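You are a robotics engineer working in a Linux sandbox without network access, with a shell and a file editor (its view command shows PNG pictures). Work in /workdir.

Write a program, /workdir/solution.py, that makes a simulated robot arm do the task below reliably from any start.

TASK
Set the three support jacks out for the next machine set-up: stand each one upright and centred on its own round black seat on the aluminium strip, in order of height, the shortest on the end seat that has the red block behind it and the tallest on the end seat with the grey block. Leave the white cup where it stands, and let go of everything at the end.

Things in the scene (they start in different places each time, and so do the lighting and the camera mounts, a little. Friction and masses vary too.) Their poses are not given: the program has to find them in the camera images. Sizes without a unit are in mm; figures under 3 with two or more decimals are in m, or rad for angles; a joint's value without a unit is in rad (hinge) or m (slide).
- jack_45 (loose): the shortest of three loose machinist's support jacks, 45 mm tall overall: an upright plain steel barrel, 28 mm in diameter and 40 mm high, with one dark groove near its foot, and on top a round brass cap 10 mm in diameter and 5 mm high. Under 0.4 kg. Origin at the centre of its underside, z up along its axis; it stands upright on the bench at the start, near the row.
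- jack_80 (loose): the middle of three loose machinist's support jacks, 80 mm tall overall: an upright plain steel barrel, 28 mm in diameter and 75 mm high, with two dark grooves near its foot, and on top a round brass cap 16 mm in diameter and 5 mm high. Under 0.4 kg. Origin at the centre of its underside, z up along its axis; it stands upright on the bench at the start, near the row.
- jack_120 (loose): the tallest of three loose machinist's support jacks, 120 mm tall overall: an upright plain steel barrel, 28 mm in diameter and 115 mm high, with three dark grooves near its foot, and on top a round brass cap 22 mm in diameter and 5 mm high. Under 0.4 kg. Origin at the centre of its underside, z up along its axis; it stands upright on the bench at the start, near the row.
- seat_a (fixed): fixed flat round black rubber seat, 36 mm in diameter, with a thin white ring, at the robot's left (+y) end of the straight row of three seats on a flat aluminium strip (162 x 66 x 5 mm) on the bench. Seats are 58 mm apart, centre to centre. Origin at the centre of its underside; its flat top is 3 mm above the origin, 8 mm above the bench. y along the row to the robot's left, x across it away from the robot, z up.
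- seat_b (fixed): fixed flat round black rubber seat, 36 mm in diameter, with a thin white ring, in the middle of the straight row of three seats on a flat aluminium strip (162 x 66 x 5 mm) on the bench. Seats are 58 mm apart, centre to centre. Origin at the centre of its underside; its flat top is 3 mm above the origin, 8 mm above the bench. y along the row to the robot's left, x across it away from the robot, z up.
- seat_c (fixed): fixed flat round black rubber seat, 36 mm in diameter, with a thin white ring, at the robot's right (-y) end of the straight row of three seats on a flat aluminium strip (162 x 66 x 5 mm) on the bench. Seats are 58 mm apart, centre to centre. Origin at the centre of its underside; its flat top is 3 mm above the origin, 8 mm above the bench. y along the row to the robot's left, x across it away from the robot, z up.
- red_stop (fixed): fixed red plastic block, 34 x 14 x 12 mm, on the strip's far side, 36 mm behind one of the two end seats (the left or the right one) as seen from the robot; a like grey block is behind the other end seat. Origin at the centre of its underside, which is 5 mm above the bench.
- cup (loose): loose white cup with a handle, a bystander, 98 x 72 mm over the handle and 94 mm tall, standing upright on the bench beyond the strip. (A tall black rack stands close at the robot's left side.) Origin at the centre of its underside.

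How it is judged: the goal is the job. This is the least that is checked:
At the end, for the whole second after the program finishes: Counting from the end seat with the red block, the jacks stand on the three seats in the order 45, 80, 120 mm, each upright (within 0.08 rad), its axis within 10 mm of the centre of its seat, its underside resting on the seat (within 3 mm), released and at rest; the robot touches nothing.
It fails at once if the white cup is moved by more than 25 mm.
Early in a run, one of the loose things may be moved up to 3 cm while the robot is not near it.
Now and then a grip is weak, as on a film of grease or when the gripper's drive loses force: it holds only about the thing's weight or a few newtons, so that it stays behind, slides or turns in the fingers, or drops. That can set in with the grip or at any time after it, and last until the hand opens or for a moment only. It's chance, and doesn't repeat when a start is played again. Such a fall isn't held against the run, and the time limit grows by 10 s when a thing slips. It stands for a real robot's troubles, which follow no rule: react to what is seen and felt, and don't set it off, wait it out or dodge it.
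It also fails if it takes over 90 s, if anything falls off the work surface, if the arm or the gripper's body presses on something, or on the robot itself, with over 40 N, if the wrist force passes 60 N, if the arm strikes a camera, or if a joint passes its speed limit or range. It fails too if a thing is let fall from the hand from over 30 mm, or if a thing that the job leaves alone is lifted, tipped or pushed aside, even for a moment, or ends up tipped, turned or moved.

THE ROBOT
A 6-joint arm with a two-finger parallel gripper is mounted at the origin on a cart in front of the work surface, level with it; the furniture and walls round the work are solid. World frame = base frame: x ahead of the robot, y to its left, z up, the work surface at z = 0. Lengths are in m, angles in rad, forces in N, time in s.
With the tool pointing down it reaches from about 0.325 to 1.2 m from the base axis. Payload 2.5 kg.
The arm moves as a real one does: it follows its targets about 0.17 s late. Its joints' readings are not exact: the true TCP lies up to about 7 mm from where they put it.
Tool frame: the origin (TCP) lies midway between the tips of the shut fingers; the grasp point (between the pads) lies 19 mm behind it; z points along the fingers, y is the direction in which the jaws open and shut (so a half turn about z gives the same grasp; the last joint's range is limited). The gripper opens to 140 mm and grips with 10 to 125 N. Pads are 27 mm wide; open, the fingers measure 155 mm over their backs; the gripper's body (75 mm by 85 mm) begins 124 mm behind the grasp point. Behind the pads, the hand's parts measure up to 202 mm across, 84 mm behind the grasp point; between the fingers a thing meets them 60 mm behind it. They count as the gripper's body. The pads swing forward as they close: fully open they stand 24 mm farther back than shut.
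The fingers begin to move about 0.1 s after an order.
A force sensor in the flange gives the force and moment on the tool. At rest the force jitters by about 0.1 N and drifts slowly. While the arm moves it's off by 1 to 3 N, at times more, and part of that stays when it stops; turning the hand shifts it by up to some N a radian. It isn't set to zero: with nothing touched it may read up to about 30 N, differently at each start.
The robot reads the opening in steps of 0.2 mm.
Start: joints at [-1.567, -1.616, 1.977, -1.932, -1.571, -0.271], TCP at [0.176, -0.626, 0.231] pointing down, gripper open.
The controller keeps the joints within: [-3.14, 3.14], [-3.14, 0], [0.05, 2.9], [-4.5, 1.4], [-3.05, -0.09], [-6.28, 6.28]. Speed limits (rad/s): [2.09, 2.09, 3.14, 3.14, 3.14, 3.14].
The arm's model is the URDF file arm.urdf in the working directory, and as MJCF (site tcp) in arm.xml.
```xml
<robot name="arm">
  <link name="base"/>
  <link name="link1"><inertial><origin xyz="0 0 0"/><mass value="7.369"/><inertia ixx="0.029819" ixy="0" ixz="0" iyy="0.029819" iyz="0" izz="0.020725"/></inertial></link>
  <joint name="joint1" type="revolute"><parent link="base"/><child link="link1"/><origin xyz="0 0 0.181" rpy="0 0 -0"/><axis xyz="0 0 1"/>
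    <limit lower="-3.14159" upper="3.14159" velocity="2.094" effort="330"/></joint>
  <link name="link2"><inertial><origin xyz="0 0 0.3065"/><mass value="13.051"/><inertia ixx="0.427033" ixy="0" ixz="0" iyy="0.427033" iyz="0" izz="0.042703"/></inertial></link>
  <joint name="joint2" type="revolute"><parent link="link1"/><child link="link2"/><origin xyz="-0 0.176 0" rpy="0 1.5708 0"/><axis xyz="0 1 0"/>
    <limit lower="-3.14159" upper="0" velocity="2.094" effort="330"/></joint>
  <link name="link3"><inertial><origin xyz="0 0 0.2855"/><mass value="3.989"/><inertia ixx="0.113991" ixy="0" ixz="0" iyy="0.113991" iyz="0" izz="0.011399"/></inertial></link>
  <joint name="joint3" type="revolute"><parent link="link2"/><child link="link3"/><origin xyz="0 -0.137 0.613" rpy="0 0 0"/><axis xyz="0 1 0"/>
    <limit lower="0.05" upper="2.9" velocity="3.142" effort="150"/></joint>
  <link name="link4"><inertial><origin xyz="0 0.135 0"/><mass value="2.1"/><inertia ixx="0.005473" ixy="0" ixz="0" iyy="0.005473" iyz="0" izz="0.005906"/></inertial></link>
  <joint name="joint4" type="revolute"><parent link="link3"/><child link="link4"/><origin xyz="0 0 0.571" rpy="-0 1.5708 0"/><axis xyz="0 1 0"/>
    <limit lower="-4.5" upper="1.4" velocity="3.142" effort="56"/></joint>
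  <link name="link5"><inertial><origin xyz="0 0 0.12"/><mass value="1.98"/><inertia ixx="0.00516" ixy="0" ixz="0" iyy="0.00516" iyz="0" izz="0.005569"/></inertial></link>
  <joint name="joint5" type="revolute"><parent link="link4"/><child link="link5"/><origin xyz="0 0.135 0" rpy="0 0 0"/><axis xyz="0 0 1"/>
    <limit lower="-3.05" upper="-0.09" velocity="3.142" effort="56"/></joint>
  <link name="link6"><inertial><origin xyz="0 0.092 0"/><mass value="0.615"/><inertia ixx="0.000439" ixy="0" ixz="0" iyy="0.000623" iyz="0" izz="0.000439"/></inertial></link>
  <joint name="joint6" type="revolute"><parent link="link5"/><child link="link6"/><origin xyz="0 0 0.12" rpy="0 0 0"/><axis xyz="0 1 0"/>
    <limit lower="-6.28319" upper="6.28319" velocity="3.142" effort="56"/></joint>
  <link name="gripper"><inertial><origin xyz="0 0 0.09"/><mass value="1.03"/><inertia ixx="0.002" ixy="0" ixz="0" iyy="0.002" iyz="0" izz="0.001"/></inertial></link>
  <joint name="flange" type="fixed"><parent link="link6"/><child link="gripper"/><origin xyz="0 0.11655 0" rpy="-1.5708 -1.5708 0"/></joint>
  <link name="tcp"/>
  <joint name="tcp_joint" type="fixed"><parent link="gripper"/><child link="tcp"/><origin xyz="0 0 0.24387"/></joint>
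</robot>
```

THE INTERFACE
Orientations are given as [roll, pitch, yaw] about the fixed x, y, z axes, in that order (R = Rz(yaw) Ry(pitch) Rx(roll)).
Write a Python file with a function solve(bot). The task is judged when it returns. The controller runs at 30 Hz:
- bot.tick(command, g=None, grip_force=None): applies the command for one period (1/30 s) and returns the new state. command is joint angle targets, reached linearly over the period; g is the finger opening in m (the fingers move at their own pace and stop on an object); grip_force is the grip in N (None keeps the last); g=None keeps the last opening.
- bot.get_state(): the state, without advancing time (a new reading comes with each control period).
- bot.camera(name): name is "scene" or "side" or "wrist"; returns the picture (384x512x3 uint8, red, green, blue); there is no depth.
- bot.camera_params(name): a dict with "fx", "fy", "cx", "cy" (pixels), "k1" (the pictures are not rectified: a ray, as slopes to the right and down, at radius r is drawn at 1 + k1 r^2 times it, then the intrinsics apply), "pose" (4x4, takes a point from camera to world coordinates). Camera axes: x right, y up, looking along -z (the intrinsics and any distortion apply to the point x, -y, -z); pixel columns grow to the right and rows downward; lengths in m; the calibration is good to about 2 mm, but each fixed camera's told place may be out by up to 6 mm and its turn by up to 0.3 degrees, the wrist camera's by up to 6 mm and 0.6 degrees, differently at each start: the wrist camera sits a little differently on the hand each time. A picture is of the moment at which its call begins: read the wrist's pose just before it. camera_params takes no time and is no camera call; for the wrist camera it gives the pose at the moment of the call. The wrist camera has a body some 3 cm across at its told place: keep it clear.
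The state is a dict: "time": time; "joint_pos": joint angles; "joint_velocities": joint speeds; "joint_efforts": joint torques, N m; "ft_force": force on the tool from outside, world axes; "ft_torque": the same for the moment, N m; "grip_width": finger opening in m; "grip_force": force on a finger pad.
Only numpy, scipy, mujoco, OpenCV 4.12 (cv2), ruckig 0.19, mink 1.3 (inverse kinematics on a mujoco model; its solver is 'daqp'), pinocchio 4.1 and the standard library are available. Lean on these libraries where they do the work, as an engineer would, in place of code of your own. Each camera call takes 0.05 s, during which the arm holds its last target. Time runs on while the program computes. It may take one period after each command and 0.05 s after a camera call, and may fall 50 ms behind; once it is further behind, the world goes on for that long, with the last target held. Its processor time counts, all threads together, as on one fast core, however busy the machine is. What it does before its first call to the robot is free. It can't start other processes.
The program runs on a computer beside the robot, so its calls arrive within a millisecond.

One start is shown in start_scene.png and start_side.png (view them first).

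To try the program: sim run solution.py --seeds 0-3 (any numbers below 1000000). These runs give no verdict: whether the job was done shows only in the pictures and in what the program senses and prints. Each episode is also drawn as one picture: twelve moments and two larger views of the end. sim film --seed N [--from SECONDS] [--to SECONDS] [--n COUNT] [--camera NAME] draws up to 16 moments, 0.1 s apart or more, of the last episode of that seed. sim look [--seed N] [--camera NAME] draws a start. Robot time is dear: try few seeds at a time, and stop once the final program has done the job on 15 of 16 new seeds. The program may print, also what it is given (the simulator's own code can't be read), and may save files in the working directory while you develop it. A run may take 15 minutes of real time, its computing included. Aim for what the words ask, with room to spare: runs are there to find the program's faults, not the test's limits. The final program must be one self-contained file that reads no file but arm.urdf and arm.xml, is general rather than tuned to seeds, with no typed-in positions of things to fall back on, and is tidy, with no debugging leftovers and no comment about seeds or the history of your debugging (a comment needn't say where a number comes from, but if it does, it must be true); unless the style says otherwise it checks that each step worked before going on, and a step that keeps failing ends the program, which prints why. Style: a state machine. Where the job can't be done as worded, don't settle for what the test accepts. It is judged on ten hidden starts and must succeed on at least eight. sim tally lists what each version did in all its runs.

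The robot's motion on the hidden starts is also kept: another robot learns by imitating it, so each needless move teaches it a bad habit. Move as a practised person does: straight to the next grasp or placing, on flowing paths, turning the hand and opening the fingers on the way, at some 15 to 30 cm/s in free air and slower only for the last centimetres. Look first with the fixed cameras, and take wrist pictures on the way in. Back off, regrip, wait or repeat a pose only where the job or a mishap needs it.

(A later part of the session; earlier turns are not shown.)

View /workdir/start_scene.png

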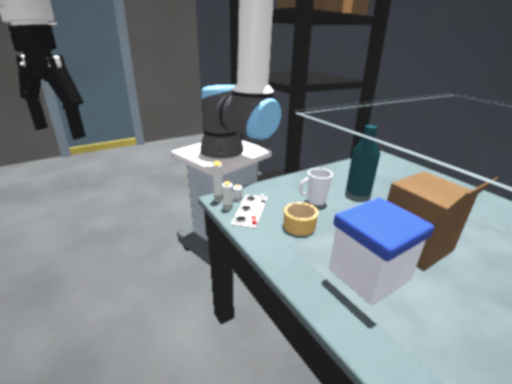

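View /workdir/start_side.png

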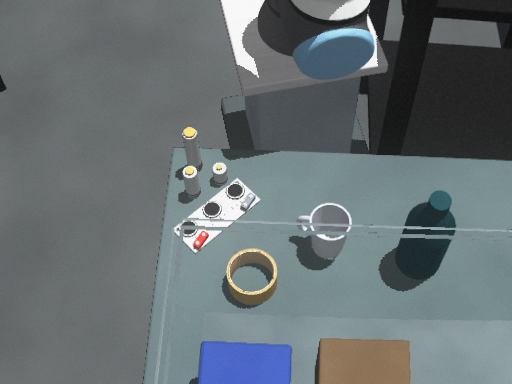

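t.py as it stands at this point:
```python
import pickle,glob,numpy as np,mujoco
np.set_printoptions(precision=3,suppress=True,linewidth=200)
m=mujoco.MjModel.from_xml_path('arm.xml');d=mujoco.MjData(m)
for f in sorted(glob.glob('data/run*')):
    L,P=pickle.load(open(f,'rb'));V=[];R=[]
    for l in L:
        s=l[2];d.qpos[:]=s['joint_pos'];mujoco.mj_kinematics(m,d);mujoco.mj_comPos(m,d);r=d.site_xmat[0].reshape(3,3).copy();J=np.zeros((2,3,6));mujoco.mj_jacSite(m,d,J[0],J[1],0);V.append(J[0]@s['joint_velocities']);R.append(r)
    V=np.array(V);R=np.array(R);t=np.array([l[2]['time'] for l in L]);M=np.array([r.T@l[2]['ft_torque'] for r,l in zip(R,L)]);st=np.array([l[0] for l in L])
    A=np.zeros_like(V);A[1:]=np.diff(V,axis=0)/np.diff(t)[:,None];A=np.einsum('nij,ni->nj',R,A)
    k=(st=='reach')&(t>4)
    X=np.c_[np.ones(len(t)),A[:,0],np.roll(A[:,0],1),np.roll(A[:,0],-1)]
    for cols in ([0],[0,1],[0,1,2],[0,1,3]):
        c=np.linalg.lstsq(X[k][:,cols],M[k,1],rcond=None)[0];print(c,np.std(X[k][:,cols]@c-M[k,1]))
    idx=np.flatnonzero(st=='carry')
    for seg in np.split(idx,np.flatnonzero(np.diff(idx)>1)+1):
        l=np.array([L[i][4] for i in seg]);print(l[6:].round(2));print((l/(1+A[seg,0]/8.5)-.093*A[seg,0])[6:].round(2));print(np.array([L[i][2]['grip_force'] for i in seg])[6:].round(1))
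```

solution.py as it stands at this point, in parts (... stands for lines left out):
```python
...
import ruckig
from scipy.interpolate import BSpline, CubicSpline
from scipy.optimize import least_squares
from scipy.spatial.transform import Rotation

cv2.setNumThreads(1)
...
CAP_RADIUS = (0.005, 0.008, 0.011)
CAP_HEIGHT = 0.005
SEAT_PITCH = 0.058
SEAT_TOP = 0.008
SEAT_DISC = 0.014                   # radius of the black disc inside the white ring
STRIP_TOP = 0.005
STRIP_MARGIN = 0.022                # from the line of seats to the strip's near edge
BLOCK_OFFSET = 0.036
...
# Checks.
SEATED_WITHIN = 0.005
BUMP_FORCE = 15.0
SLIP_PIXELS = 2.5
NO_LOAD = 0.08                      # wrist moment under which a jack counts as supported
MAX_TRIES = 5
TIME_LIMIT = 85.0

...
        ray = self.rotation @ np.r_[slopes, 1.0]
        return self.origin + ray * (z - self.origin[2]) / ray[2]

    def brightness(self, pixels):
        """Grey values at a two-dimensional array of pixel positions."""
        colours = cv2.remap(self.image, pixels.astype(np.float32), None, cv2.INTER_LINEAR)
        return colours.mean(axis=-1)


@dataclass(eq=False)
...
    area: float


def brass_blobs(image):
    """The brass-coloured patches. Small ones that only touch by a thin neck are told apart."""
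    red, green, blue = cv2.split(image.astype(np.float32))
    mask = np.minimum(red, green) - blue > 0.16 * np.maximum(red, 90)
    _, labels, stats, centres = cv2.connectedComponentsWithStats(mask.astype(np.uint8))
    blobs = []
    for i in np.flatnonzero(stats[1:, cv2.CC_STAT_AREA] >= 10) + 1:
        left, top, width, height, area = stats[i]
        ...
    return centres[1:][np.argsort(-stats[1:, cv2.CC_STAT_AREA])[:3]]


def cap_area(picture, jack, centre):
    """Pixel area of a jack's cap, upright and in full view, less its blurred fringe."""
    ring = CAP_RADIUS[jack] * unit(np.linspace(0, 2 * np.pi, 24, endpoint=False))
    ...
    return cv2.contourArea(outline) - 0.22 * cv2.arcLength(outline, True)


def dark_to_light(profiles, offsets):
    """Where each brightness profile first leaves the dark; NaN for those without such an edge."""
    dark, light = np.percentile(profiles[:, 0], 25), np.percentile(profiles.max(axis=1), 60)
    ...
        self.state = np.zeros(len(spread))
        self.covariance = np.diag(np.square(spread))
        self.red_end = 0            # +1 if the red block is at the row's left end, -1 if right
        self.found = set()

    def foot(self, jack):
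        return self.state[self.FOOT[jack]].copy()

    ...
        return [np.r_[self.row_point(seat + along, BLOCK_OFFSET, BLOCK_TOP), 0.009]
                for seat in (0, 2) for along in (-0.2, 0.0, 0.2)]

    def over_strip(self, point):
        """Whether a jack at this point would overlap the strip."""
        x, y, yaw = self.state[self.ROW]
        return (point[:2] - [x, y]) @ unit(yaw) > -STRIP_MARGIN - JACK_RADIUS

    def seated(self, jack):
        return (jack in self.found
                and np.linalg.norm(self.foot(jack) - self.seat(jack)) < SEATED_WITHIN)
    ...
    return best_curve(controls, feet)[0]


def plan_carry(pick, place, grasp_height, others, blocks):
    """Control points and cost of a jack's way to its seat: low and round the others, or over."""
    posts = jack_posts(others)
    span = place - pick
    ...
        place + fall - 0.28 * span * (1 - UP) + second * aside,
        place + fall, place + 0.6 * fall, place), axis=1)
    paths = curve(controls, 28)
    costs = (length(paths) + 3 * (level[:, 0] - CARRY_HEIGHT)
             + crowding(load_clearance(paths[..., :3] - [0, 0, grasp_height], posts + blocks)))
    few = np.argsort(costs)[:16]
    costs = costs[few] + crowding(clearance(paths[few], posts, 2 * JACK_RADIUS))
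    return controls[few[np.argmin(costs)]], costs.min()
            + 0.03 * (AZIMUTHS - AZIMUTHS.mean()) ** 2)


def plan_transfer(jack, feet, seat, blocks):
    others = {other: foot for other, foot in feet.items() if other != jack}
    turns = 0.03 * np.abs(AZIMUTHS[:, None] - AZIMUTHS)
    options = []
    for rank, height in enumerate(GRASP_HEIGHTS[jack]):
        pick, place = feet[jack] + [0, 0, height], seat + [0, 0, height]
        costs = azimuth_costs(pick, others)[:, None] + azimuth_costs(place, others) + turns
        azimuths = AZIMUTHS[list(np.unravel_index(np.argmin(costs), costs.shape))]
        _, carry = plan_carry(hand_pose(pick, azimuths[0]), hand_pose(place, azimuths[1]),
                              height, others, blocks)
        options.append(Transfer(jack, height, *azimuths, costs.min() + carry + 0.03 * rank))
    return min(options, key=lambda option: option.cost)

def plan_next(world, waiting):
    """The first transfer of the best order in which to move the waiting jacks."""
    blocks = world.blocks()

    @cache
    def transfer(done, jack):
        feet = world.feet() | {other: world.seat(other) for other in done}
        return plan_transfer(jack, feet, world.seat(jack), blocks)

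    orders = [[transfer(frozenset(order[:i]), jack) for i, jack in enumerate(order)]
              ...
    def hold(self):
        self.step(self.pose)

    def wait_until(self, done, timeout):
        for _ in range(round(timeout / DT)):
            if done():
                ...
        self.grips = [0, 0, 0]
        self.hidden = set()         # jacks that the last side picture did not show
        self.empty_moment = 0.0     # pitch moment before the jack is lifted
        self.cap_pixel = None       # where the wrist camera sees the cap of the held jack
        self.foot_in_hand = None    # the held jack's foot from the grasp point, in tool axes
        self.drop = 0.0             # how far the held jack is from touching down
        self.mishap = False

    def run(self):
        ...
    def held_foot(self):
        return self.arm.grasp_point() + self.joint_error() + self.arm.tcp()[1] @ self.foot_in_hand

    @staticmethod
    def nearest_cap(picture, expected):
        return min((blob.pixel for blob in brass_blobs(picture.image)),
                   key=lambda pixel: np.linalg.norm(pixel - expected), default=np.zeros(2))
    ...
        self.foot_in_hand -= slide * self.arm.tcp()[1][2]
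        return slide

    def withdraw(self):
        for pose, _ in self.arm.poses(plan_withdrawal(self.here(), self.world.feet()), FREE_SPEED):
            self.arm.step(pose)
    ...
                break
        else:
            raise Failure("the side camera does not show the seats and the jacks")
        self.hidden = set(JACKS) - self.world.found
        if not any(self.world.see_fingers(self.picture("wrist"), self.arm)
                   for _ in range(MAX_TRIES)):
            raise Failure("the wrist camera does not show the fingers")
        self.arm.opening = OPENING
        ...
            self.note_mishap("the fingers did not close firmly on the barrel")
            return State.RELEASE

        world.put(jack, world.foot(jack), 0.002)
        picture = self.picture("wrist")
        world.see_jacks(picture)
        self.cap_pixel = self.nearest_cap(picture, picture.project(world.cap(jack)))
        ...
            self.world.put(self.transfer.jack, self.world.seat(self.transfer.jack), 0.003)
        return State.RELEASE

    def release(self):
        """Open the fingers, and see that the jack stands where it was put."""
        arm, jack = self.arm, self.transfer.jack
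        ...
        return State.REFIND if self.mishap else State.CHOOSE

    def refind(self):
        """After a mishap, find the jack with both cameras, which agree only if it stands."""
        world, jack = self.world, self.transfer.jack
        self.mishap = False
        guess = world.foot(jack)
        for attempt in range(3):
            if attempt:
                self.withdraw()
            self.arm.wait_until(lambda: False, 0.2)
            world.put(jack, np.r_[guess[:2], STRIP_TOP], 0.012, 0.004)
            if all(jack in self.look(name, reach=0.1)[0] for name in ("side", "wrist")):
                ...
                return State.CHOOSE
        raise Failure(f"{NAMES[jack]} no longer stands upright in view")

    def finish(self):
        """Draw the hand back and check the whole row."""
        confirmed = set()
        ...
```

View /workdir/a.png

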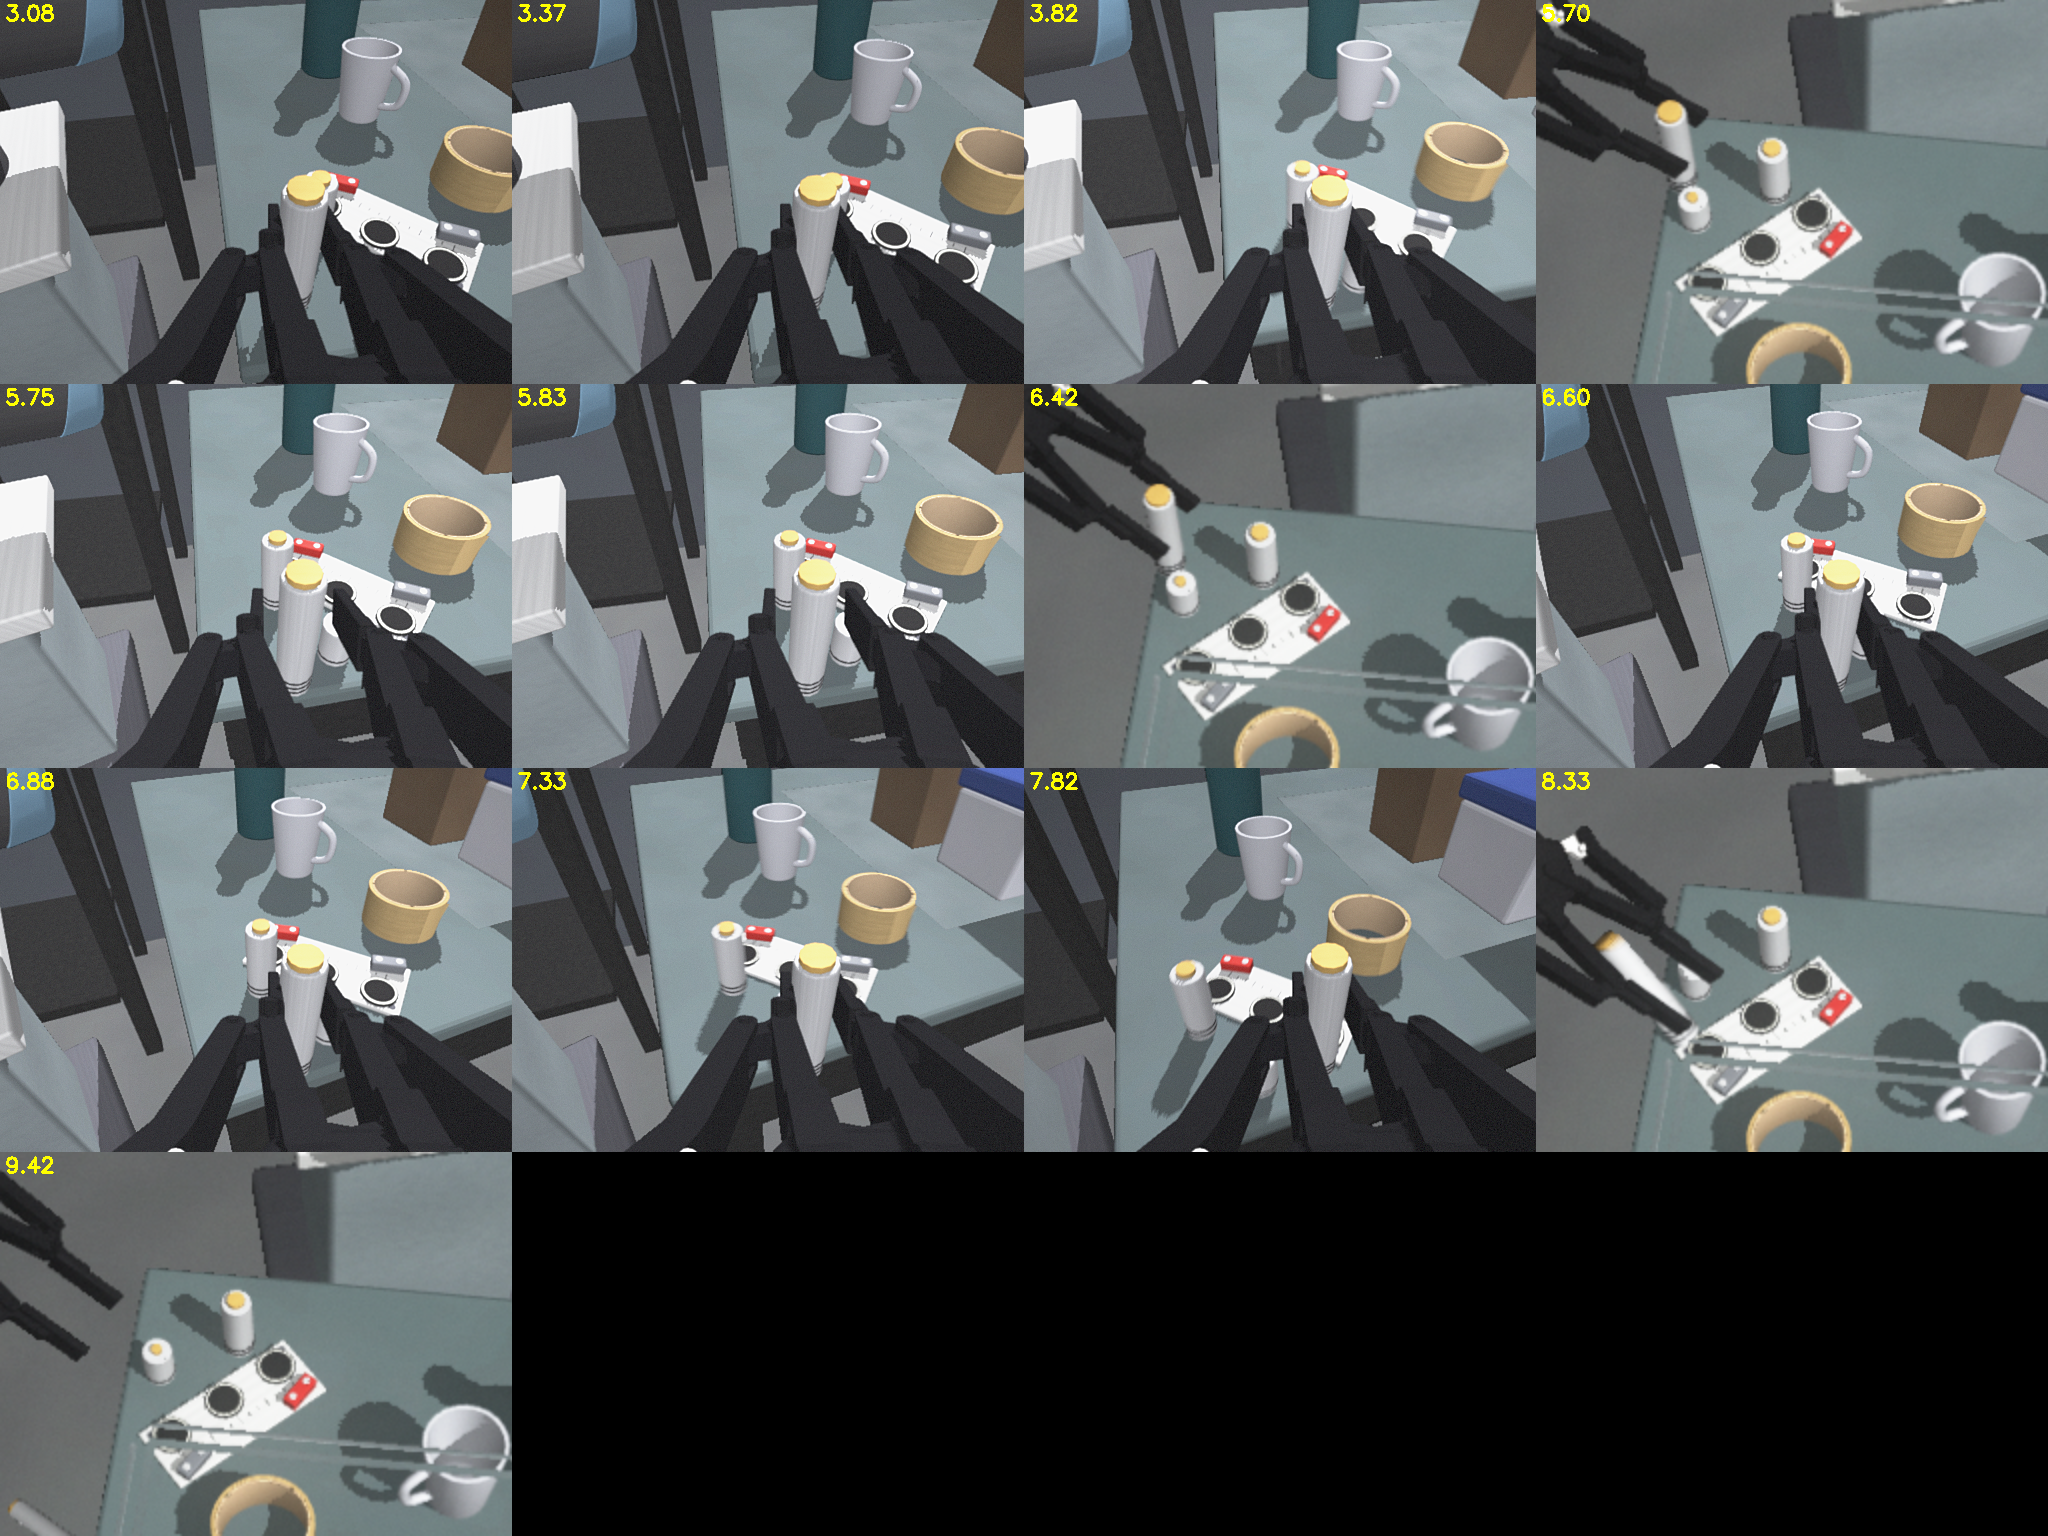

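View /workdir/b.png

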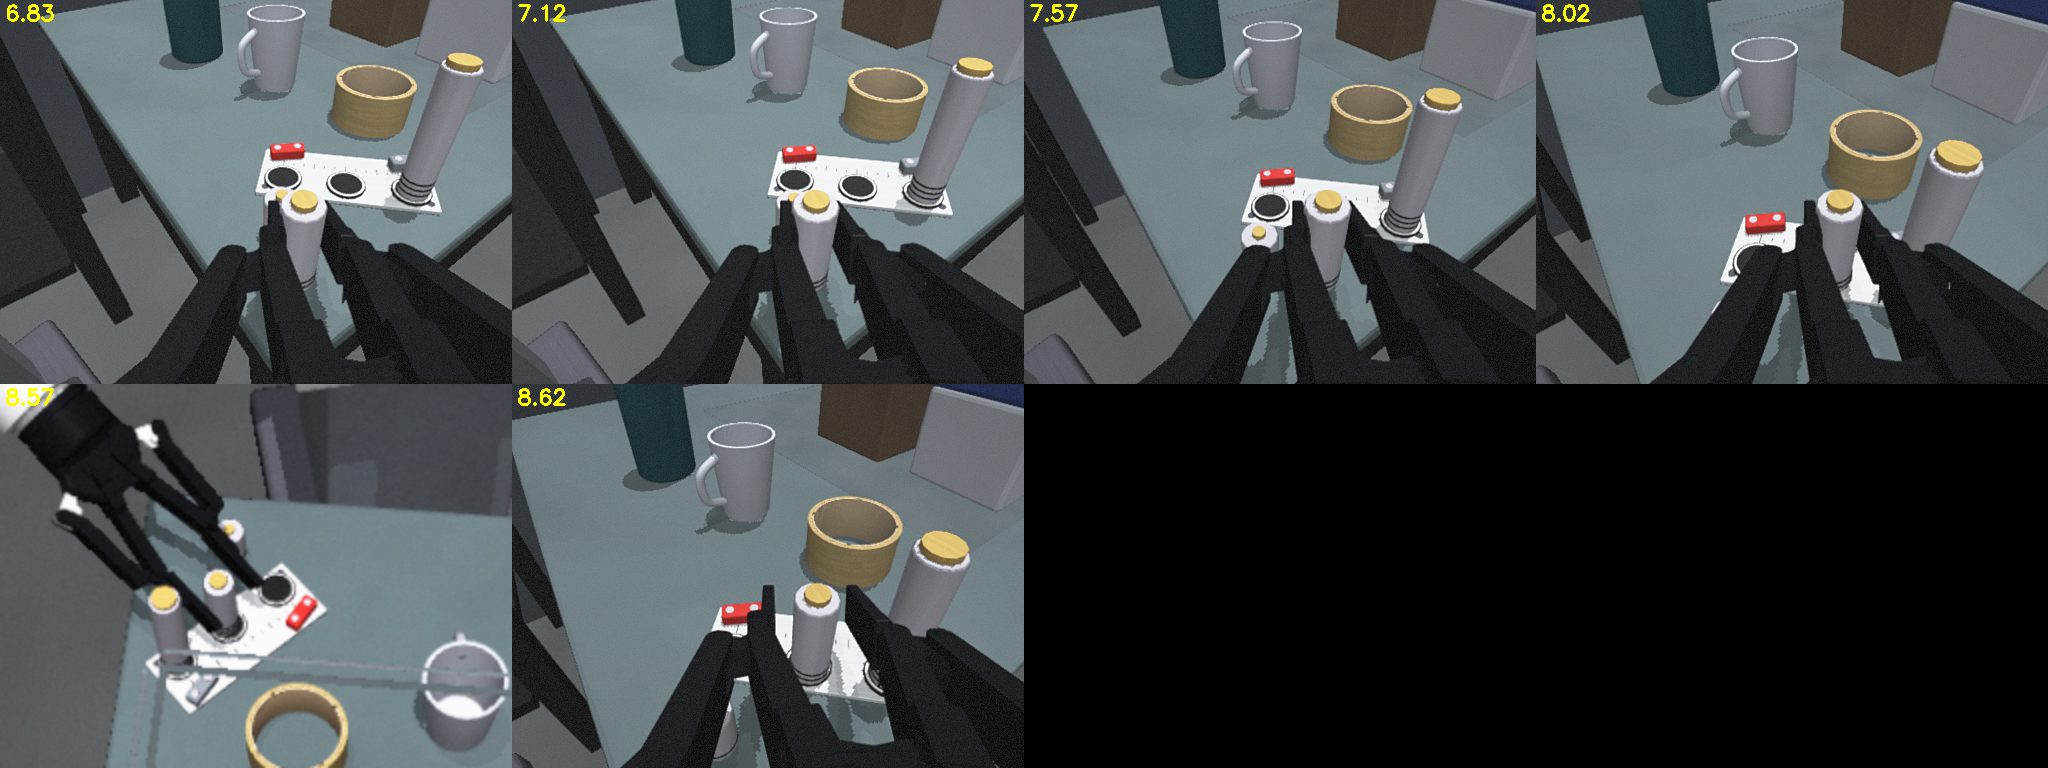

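```bash
cd /workdir; python - <<'E'
s=open('solution.py').read()
def rep(a,b):
    global s
    assert s.count(a)==1,(s.count(a),a); s=s.replace(a,b)
def between(a,b,new):
    global s
    i=s.index(a);j=s.index(b,i);s=s[:i]+new+s[j:]
rep("from scipy.spatial.transform","from scipy.spatial import ConvexHull\nfrom scipy.spatial.transform")
rep("SEAT_TOP = 0.008\n","SEAT_TOP = 0.008\nSEAT_RADIUS = 0.018\n")
rep('''    def brightness(self, pixels):
        """Grey values at a two-dimensional array of pixel positions."""
        colours = cv2.remap(self.image, pixels.astype(np.float32), None, cv2.INTER_LINEAR)
        return colours.mean(axis=-1)
''','''    def colours(self, pixels):
        """Colours at a two-dimensional array of pixel positions."""
        return cv2.remap(self.image, pixels.astype(np.float32), None, cv2.INTER_LINEAR)

    def brightness(self, pixels):
        return self.colours(pixels).mean(axis=-1)
''')
rep('''def brass_blobs(image):
    """The brass-coloured patches. Small ones that only touch by a thin neck are told apart."""
    red, green, blue = cv2.split(image.astype(np.float32))
    mask = np.minimum(red, green) - blue > 0.16 * np.maximum(red, 90)
    _, labels, stats, centres = cv2.connectedComponentsWithStats(mask.astype(np.uint8))
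''','''def brass_mask(image):
    red, green, blue = cv2.split(image.astype(np.float32))
    return (np.minimum(red, green) - blue > 0.16 * np.maximum(red, 90)).astype(np.uint8)


def brass_blobs(image):
    """The brass-coloured patches. Small ones that only touch by a thin neck are told apart."""
    _, labels, stats, centres = cv2.connectedComponentsWithStats(brass_mask(image))
''')
between("def cap_area","def dark_to_light",'''def cap_outline(picture, jack, centre):
    ring = CAP_RADIUS[jack] * unit(np.linspace(0, 2 * np.pi, 24, endpoint=False))
    rims = [np.c_[ring, np.full(len(ring), z)] for z in (-CAP_HEIGHT / 2, CAP_HEIGHT / 2)]
    return cv2.convexHull(picture.project(centre + np.vstack(rims)).astype(np.float32))


def cap_area(picture, jack, centre):
    """Pixel area of a jack's cap, upright and in full view, less its blurred fringe."""
    outline = cap_outline(picture, jack, centre)
    return cv2.contourArea(outline) - 0.22 * cv2.arcLength(outline, True)


class CapWatch:
    """Follows a held jack in wrist pictures by the lower half of its cap.

    That half has the jack's own barrel behind it, so nothing in the background can confuse it.
    """

    def __init__(self, picture, jack, centre):
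        left, top, width, height = cv2.boundingRect(cap_outline(picture, jack, centre))
        self.corner = np.array([left, top + height // 2])
        self.pattern = brass_mask(picture.image)[top + height // 2:top + height + 5,
                                                 left:left + width]
        self.pixels_per_metre = np.linalg.norm(picture.jacobians(centre)[1][:, 2])

    def slide(self, picture):
        """How far the cap has moved since the last change: 0 if it has not, inf if it is gone."""
        left, top = np.maximum(self.corner - 15, 0)
        window = brass_mask(picture.image[top:top + 100, left:left + 30 + self.pattern.shape[1]])
        misfits = cv2.matchTemplate(window, self.pattern, cv2.TM_SQDIFF)
        least, _, where, _ = cv2.minMaxLoc(misfits)
        if least > 0.5 * self.pattern.sum():
            return np.inf
        shift = np.array([left, top]) + where - self.corner
        if np.linalg.norm(shift) < SLIP_PIXELS:
            return 0.0
        self.corner += shift
        return np.linalg.norm(shift) / self.pixels_per_metre


def find_bench(picture, near):
    """Edges (normal, offset) of the green bench top round a point on it."""
    steps = np.arange(-0.24, 0.24, 0.003)
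    grid = np.dstack(np.meshgrid(near[0] + steps, near[1] + steps, [0.0]))
    colours = picture.colours(picture.project(grid)).astype(np.float32)
    red, green, _ = cv2.split(cv2.blur(colours, (3, 3)))
    greenness = (green - red) / np.maximum(green, 40)
    mask = (greenness > np.percentile(greenness, 80) - 0.08).astype(np.uint8)
    mask = cv2.morphologyEx(mask, cv2.MORPH_OPEN, np.ones((3, 3), np.uint8))
    _, labels, stats, _ = cv2.connectedComponentsWithStats(mask)
    largest = 1 + np.argmax(stats[1:, cv2.CC_STAT_AREA])
    return ConvexHull(grid[labels == largest][:, :2]).equations


''')
rep("        self.found = set()\n","        self.found = set()\n        self.bench = None\n")
rep('''    def seated(self, jack):''','''    def support(self, point):
        """Height of the surface under a point."""
        if any(np.linalg.norm((point - self.seat(seat))[:2]) < SEAT_RADIUS for seat in range(3)):
            return SEAT_TOP
        return STRIP_TOP if self.short_of_strip(point) < 0 else 0.0

    def seated(self, jack):''')
between("    def over_strip","    def support",'''    def short_of_strip(self, point):
        """How far a point lies before the strip's near edge."""
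        x, y, yaw = self.state[self.ROW]
        return ([x, y] - point[:2]) @ unit(yaw) - STRIP_MARGIN

''')
rep("def plan_carry(pick, place, grasp_height, others, blocks):","def plan_carry(pick, place, grasp_height, others, world):")
rep('''    costs = (length(paths) + 3 * (level[:, 0] - CARRY_HEIGHT)
             + crowding(load_clearance(paths[..., :3] - [0, 0, grasp_height], posts + blocks)))
''','''    feet = paths[..., :3] - [0, 0, grasp_height]
    inside = -(feet[..., :2] @ world.bench[:, :2].T + world.bench[:, 2]).max(axis=-1)
    costs = (length(paths) + 3 * (level[:, 0] - CARRY_HEIGHT)
             + crowding(load_clearance(feet, posts + world.blocks()))
             + crowding(inside - min(JACK_RADIUS, inside[0, 0] - CLEARANCE)))
''')
rep("def plan_transfer(jack, feet, seat, blocks):\n","def plan_transfer(jack, feet, world):\n")
rep("seat + [0, 0, height]","world.seat(jack) + [0, 0, height]")
rep("height, others, blocks)\n        options","height, others, world)\n        options")
rep("    blocks = world.blocks()\n\n    @cache","\n    @cache")
rep("plan_transfer(jack, feet, world.seat(jack), blocks)","plan_transfer(jack, feet, world)")
rep("        self.cap_pixel = None       # where the wrist camera sees the cap of the held jack\n","        self.cap_watch = None\n")
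between("    @staticmethod\n    def nearest_cap","    def withdraw","")
rep("        self.hidden = set(JACKS) - self.world.found\n","        self.hidden = set(JACKS) - self.world.found\n        self.world.bench = find_bench(picture, self.world.seat(1))\n")
between("        world.put(jack, world.foot(jack), 0.002)\n        picture","    def release",'''        self.cap_watch = CapWatch(self.picture("wrist"), jack, world.cap(jack))
        self.foot_in_hand = (world.foot(jack) - self.here()[:3]) @ tool_axes(arm.pose)
        self.foot_in_hand[1] = 0.0
        return State.CARRY

    def carry(self):
        """Take the jack to just above its seat, watching its weight and its cap for a slip."""
        arm, world, plan = self.arm, self.world, self.transfer
        seat = world.seat(plan.jack)
        place = hand_pose(seat + [0, 0, TOUCH_GAP], plan.place_azimuth)
        place[:3] -= tool_axes(place) @ self.foot_in_hand
        others = {jack: foot for jack, foot in world.feet().items() if jack != plan.jack}
        control, _ = plan_carry(self.here(), place, plan.grasp_height, others, world)
        lift_off = self.held_foot()[2] + 0.003
        loads, since_look, self.slid = [], np.inf, 0.0
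        for pose, _ in arm.poses(control, CARRY_SPEED):
            arm.step(pose)
            since_look += 1
            foot, load = self.held_foot(), self.load()
            if not loads and foot[2] < lift_off:
                continue
            loads.append(load)
            if np.linalg.norm((foot - seat)[:2]) < SEATED_WITHIN:
                if load < NO_LOAD and since_look > 1:
                    break
                continue
            weight = np.median(loads)
            suspect = (abs(load - weight) > 0.07 + 0.15 * weight or self.slid > 0
                       or arm.state["grip_force"] < GRIP_FORCE / 2)
            if since_look < (2 if suspect else LOOK_TICKS):
                continue
            since_look = 0
            if slide := self.cap_watch.slide(self.picture("wrist")):
                self.note_mishap("it slips in the fingers")
                self.slid += slide
                if not self.ride_out_slip(foot):
                    break
        return State.SET_DOWN

    def ride_out_slip(self, foot):
        """Carry on, higher, if the jack still hangs free over the strip; otherwise stop.

        Over the strip there is no level place to stand it short of a seat.
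        """
        height = foot[2] - self.slid
        if self.world.short_of_strip(foot) < JACK_RADIUS and height > SEAT_TOP + TOUCH_GAP:
            self.aim(np.array([0, 0, self.slid]))
            return True
        if height < self.world.support(foot) + 0.003:
            self.arm.halt()
        self.arm.pause(0.15)
        return False

    def set_down(self):
        """Lower the jack until its weight is off the hand."""
        arm, world = self.arm, self.world
        arm.pause(2 * DT)
        foot = self.held_foot()
        height = foot[2] - world.support(foot)
        while self.load() > NO_LOAD:
            if height < -0.005:
                self.note_mishap("no touch-down was felt")
                break
            gap = height - min(self.slid, CARRY_HEIGHT) - TOUCH_GAP
            step = DT * np.clip(gap / 0.15, (3 if self.slid else 1) * TOUCH_SPEED, CARRY_SPEED)
            arm.step(arm.pose - step * UP)
            height -= step
        world.put(self.transfer.jack, np.r_[foot[:2], world.support(foot)], 0.003)
        return State.RELEASE

''')
rep("        self.drop = 0.0             # how far the held jack is from touching down\n","        self.slid = 0.0             # how far the held jack has slid in the fingers\n")
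rep("SLIP_PIXELS = 2.5\n","SLIP_PIXELS = 2.5\nLOOK_TICKS = 14                     # control periods between looks at a carried jack\n")
rep('''    def wait_until''','''    def pause(self, seconds):
        for _ in range(round(seconds / DT)):
            self.hold()

    def wait_until''')
between("            self.arm.wait_until(lambda: False","    def finish",'''            self.arm.pause(0.2)
            world.put(jack, guess, 0.012, 0.004)
            sightings = sum(jack in self.look(name, reach=0.1)[0] for name in ("side", "wrist"))
            if sightings >= needed:
                foot = world.foot(jack)
                world.put(jack, np.r_[foot[:2], world.support(foot)], 0.003)
                return State.CHOOSE
        raise Failure(f"{NAMES[jack]} no longer stands upright in view")

''')
rep("        for attempt in range(3):\n","        for attempt, needed in enumerate((2, 2, 1)):\n")
rep('"""After a mishap, find the jack with both cameras, which agree only if it stands."""','"""After a mishap, find the jack again, drawing the hand back if it is in the way."""')
open('solution.py','w').write(s)
E
cat > t.py <<'E'
import pickle,glob,time,numpy as np,cv2,solution as S
class Bot:
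    def get_state(s): return s.p['s']
    def camera_params(s,n): return s.p['p']
    def camera(s,n): return s.p['im']
T=[]
for f in sorted(glob.glob('data/run*')):
    L,P=pickle.load(open(f,'rb'));b=Bot();b.p=P[0];j=S.Job(b);w=j.world
    pic=j.picture('side');w.find_row(pic);t=time.process_time();E=S.find_bench(pic,w.seat(1));t=time.process_time()-t
    st=np.arange(-.24,.24,.001);g=np.dstack(np.meshgrid(w.seat(1)[0]+st,w.seat(1)[1]+st,[0.]));im=pic.colours(pic.project(g))[...,::-1].copy()
    m=((g[...,:2]@E[:,:2].T+E[:,2]).max(-1)<0).astype(np.uint8);cv2.drawContours(im,cv2.findContours(m,0,1)[0],-1,(0,0,255),1);T.append(im);print(len(E),t)
    # cap watch replay
    tt=np.array([l[2]['time'] for l in L]);cw=None;out=[]
    for p in P:
        i=min(np.searchsorted(tt,p['s']['time']+.01),len(L)-1);prev=L[max(i-1,0)][0]
        if p['n']!='wrist':continue
        b.p=p;pic=j.picture('wrist')
        if prev=='grip':
            bl=min(S.brass_blobs(p['im']),key=lambda x:np.linalg.norm(x.pixel-[300,205]));k=0 if bl.area<250 else 1 if bl.area<560 else 2
            h=L[i-1][3][2];cap=L[i-1][5]+[0,0,S.JACK_HEIGHT[k]-.0025-h];cap=pic.on_level(bl.pixel,cap[2]);cw=S.CapWatch(pic,k,cap);out.append('|%d'%k)
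        elif prev=='carry': out.append(cw.slide(pic))
    print(out)
cv2.imwrite('a.png',np.vstack([np.hstack(T[i:i+4]) for i in (0,4)]))
E
python t.py
```

View /workdir/a.png

```text
12 0.003514833000000106
['|2', '|1', '|0']
11 0.003402351999999942
['|0', '|2', '|0']
12 0.003314193000000021
['|2', 0.0, 0.0, '|1', 0.0, 0.0, 0.0, '|0', 0.0, 0.0]
12 0.0033711720000000334
['|1', 0.0, 0.0, 0.0, '|2', 0.0, 0.0, 0.0, '|0', 0.0, 0.0, 0.0]
12 0.003110952999999972
['|1', 0.0, 0.0, '|2', 0.0, 0.0, 0.0, '|0', 0.0, 0.0, 0.0]
5 0.004121024000000029
['|2', 0.0, 0.0, '|1', 0.0, 0.0, '|0', 0.0, 0.0, 0.0]
14 0.0034177129999999334
['|1', 0.0, 0.0, np.float64(0.0025160942398061697), 0.0, '|2', 0.0, 0.0, 0.0, '|0', 0.0, 0.0]
10 0.0034190530000000052
['|2', 0.0, 0.0, '|2', 0.0, 0.0, 0.0]
```

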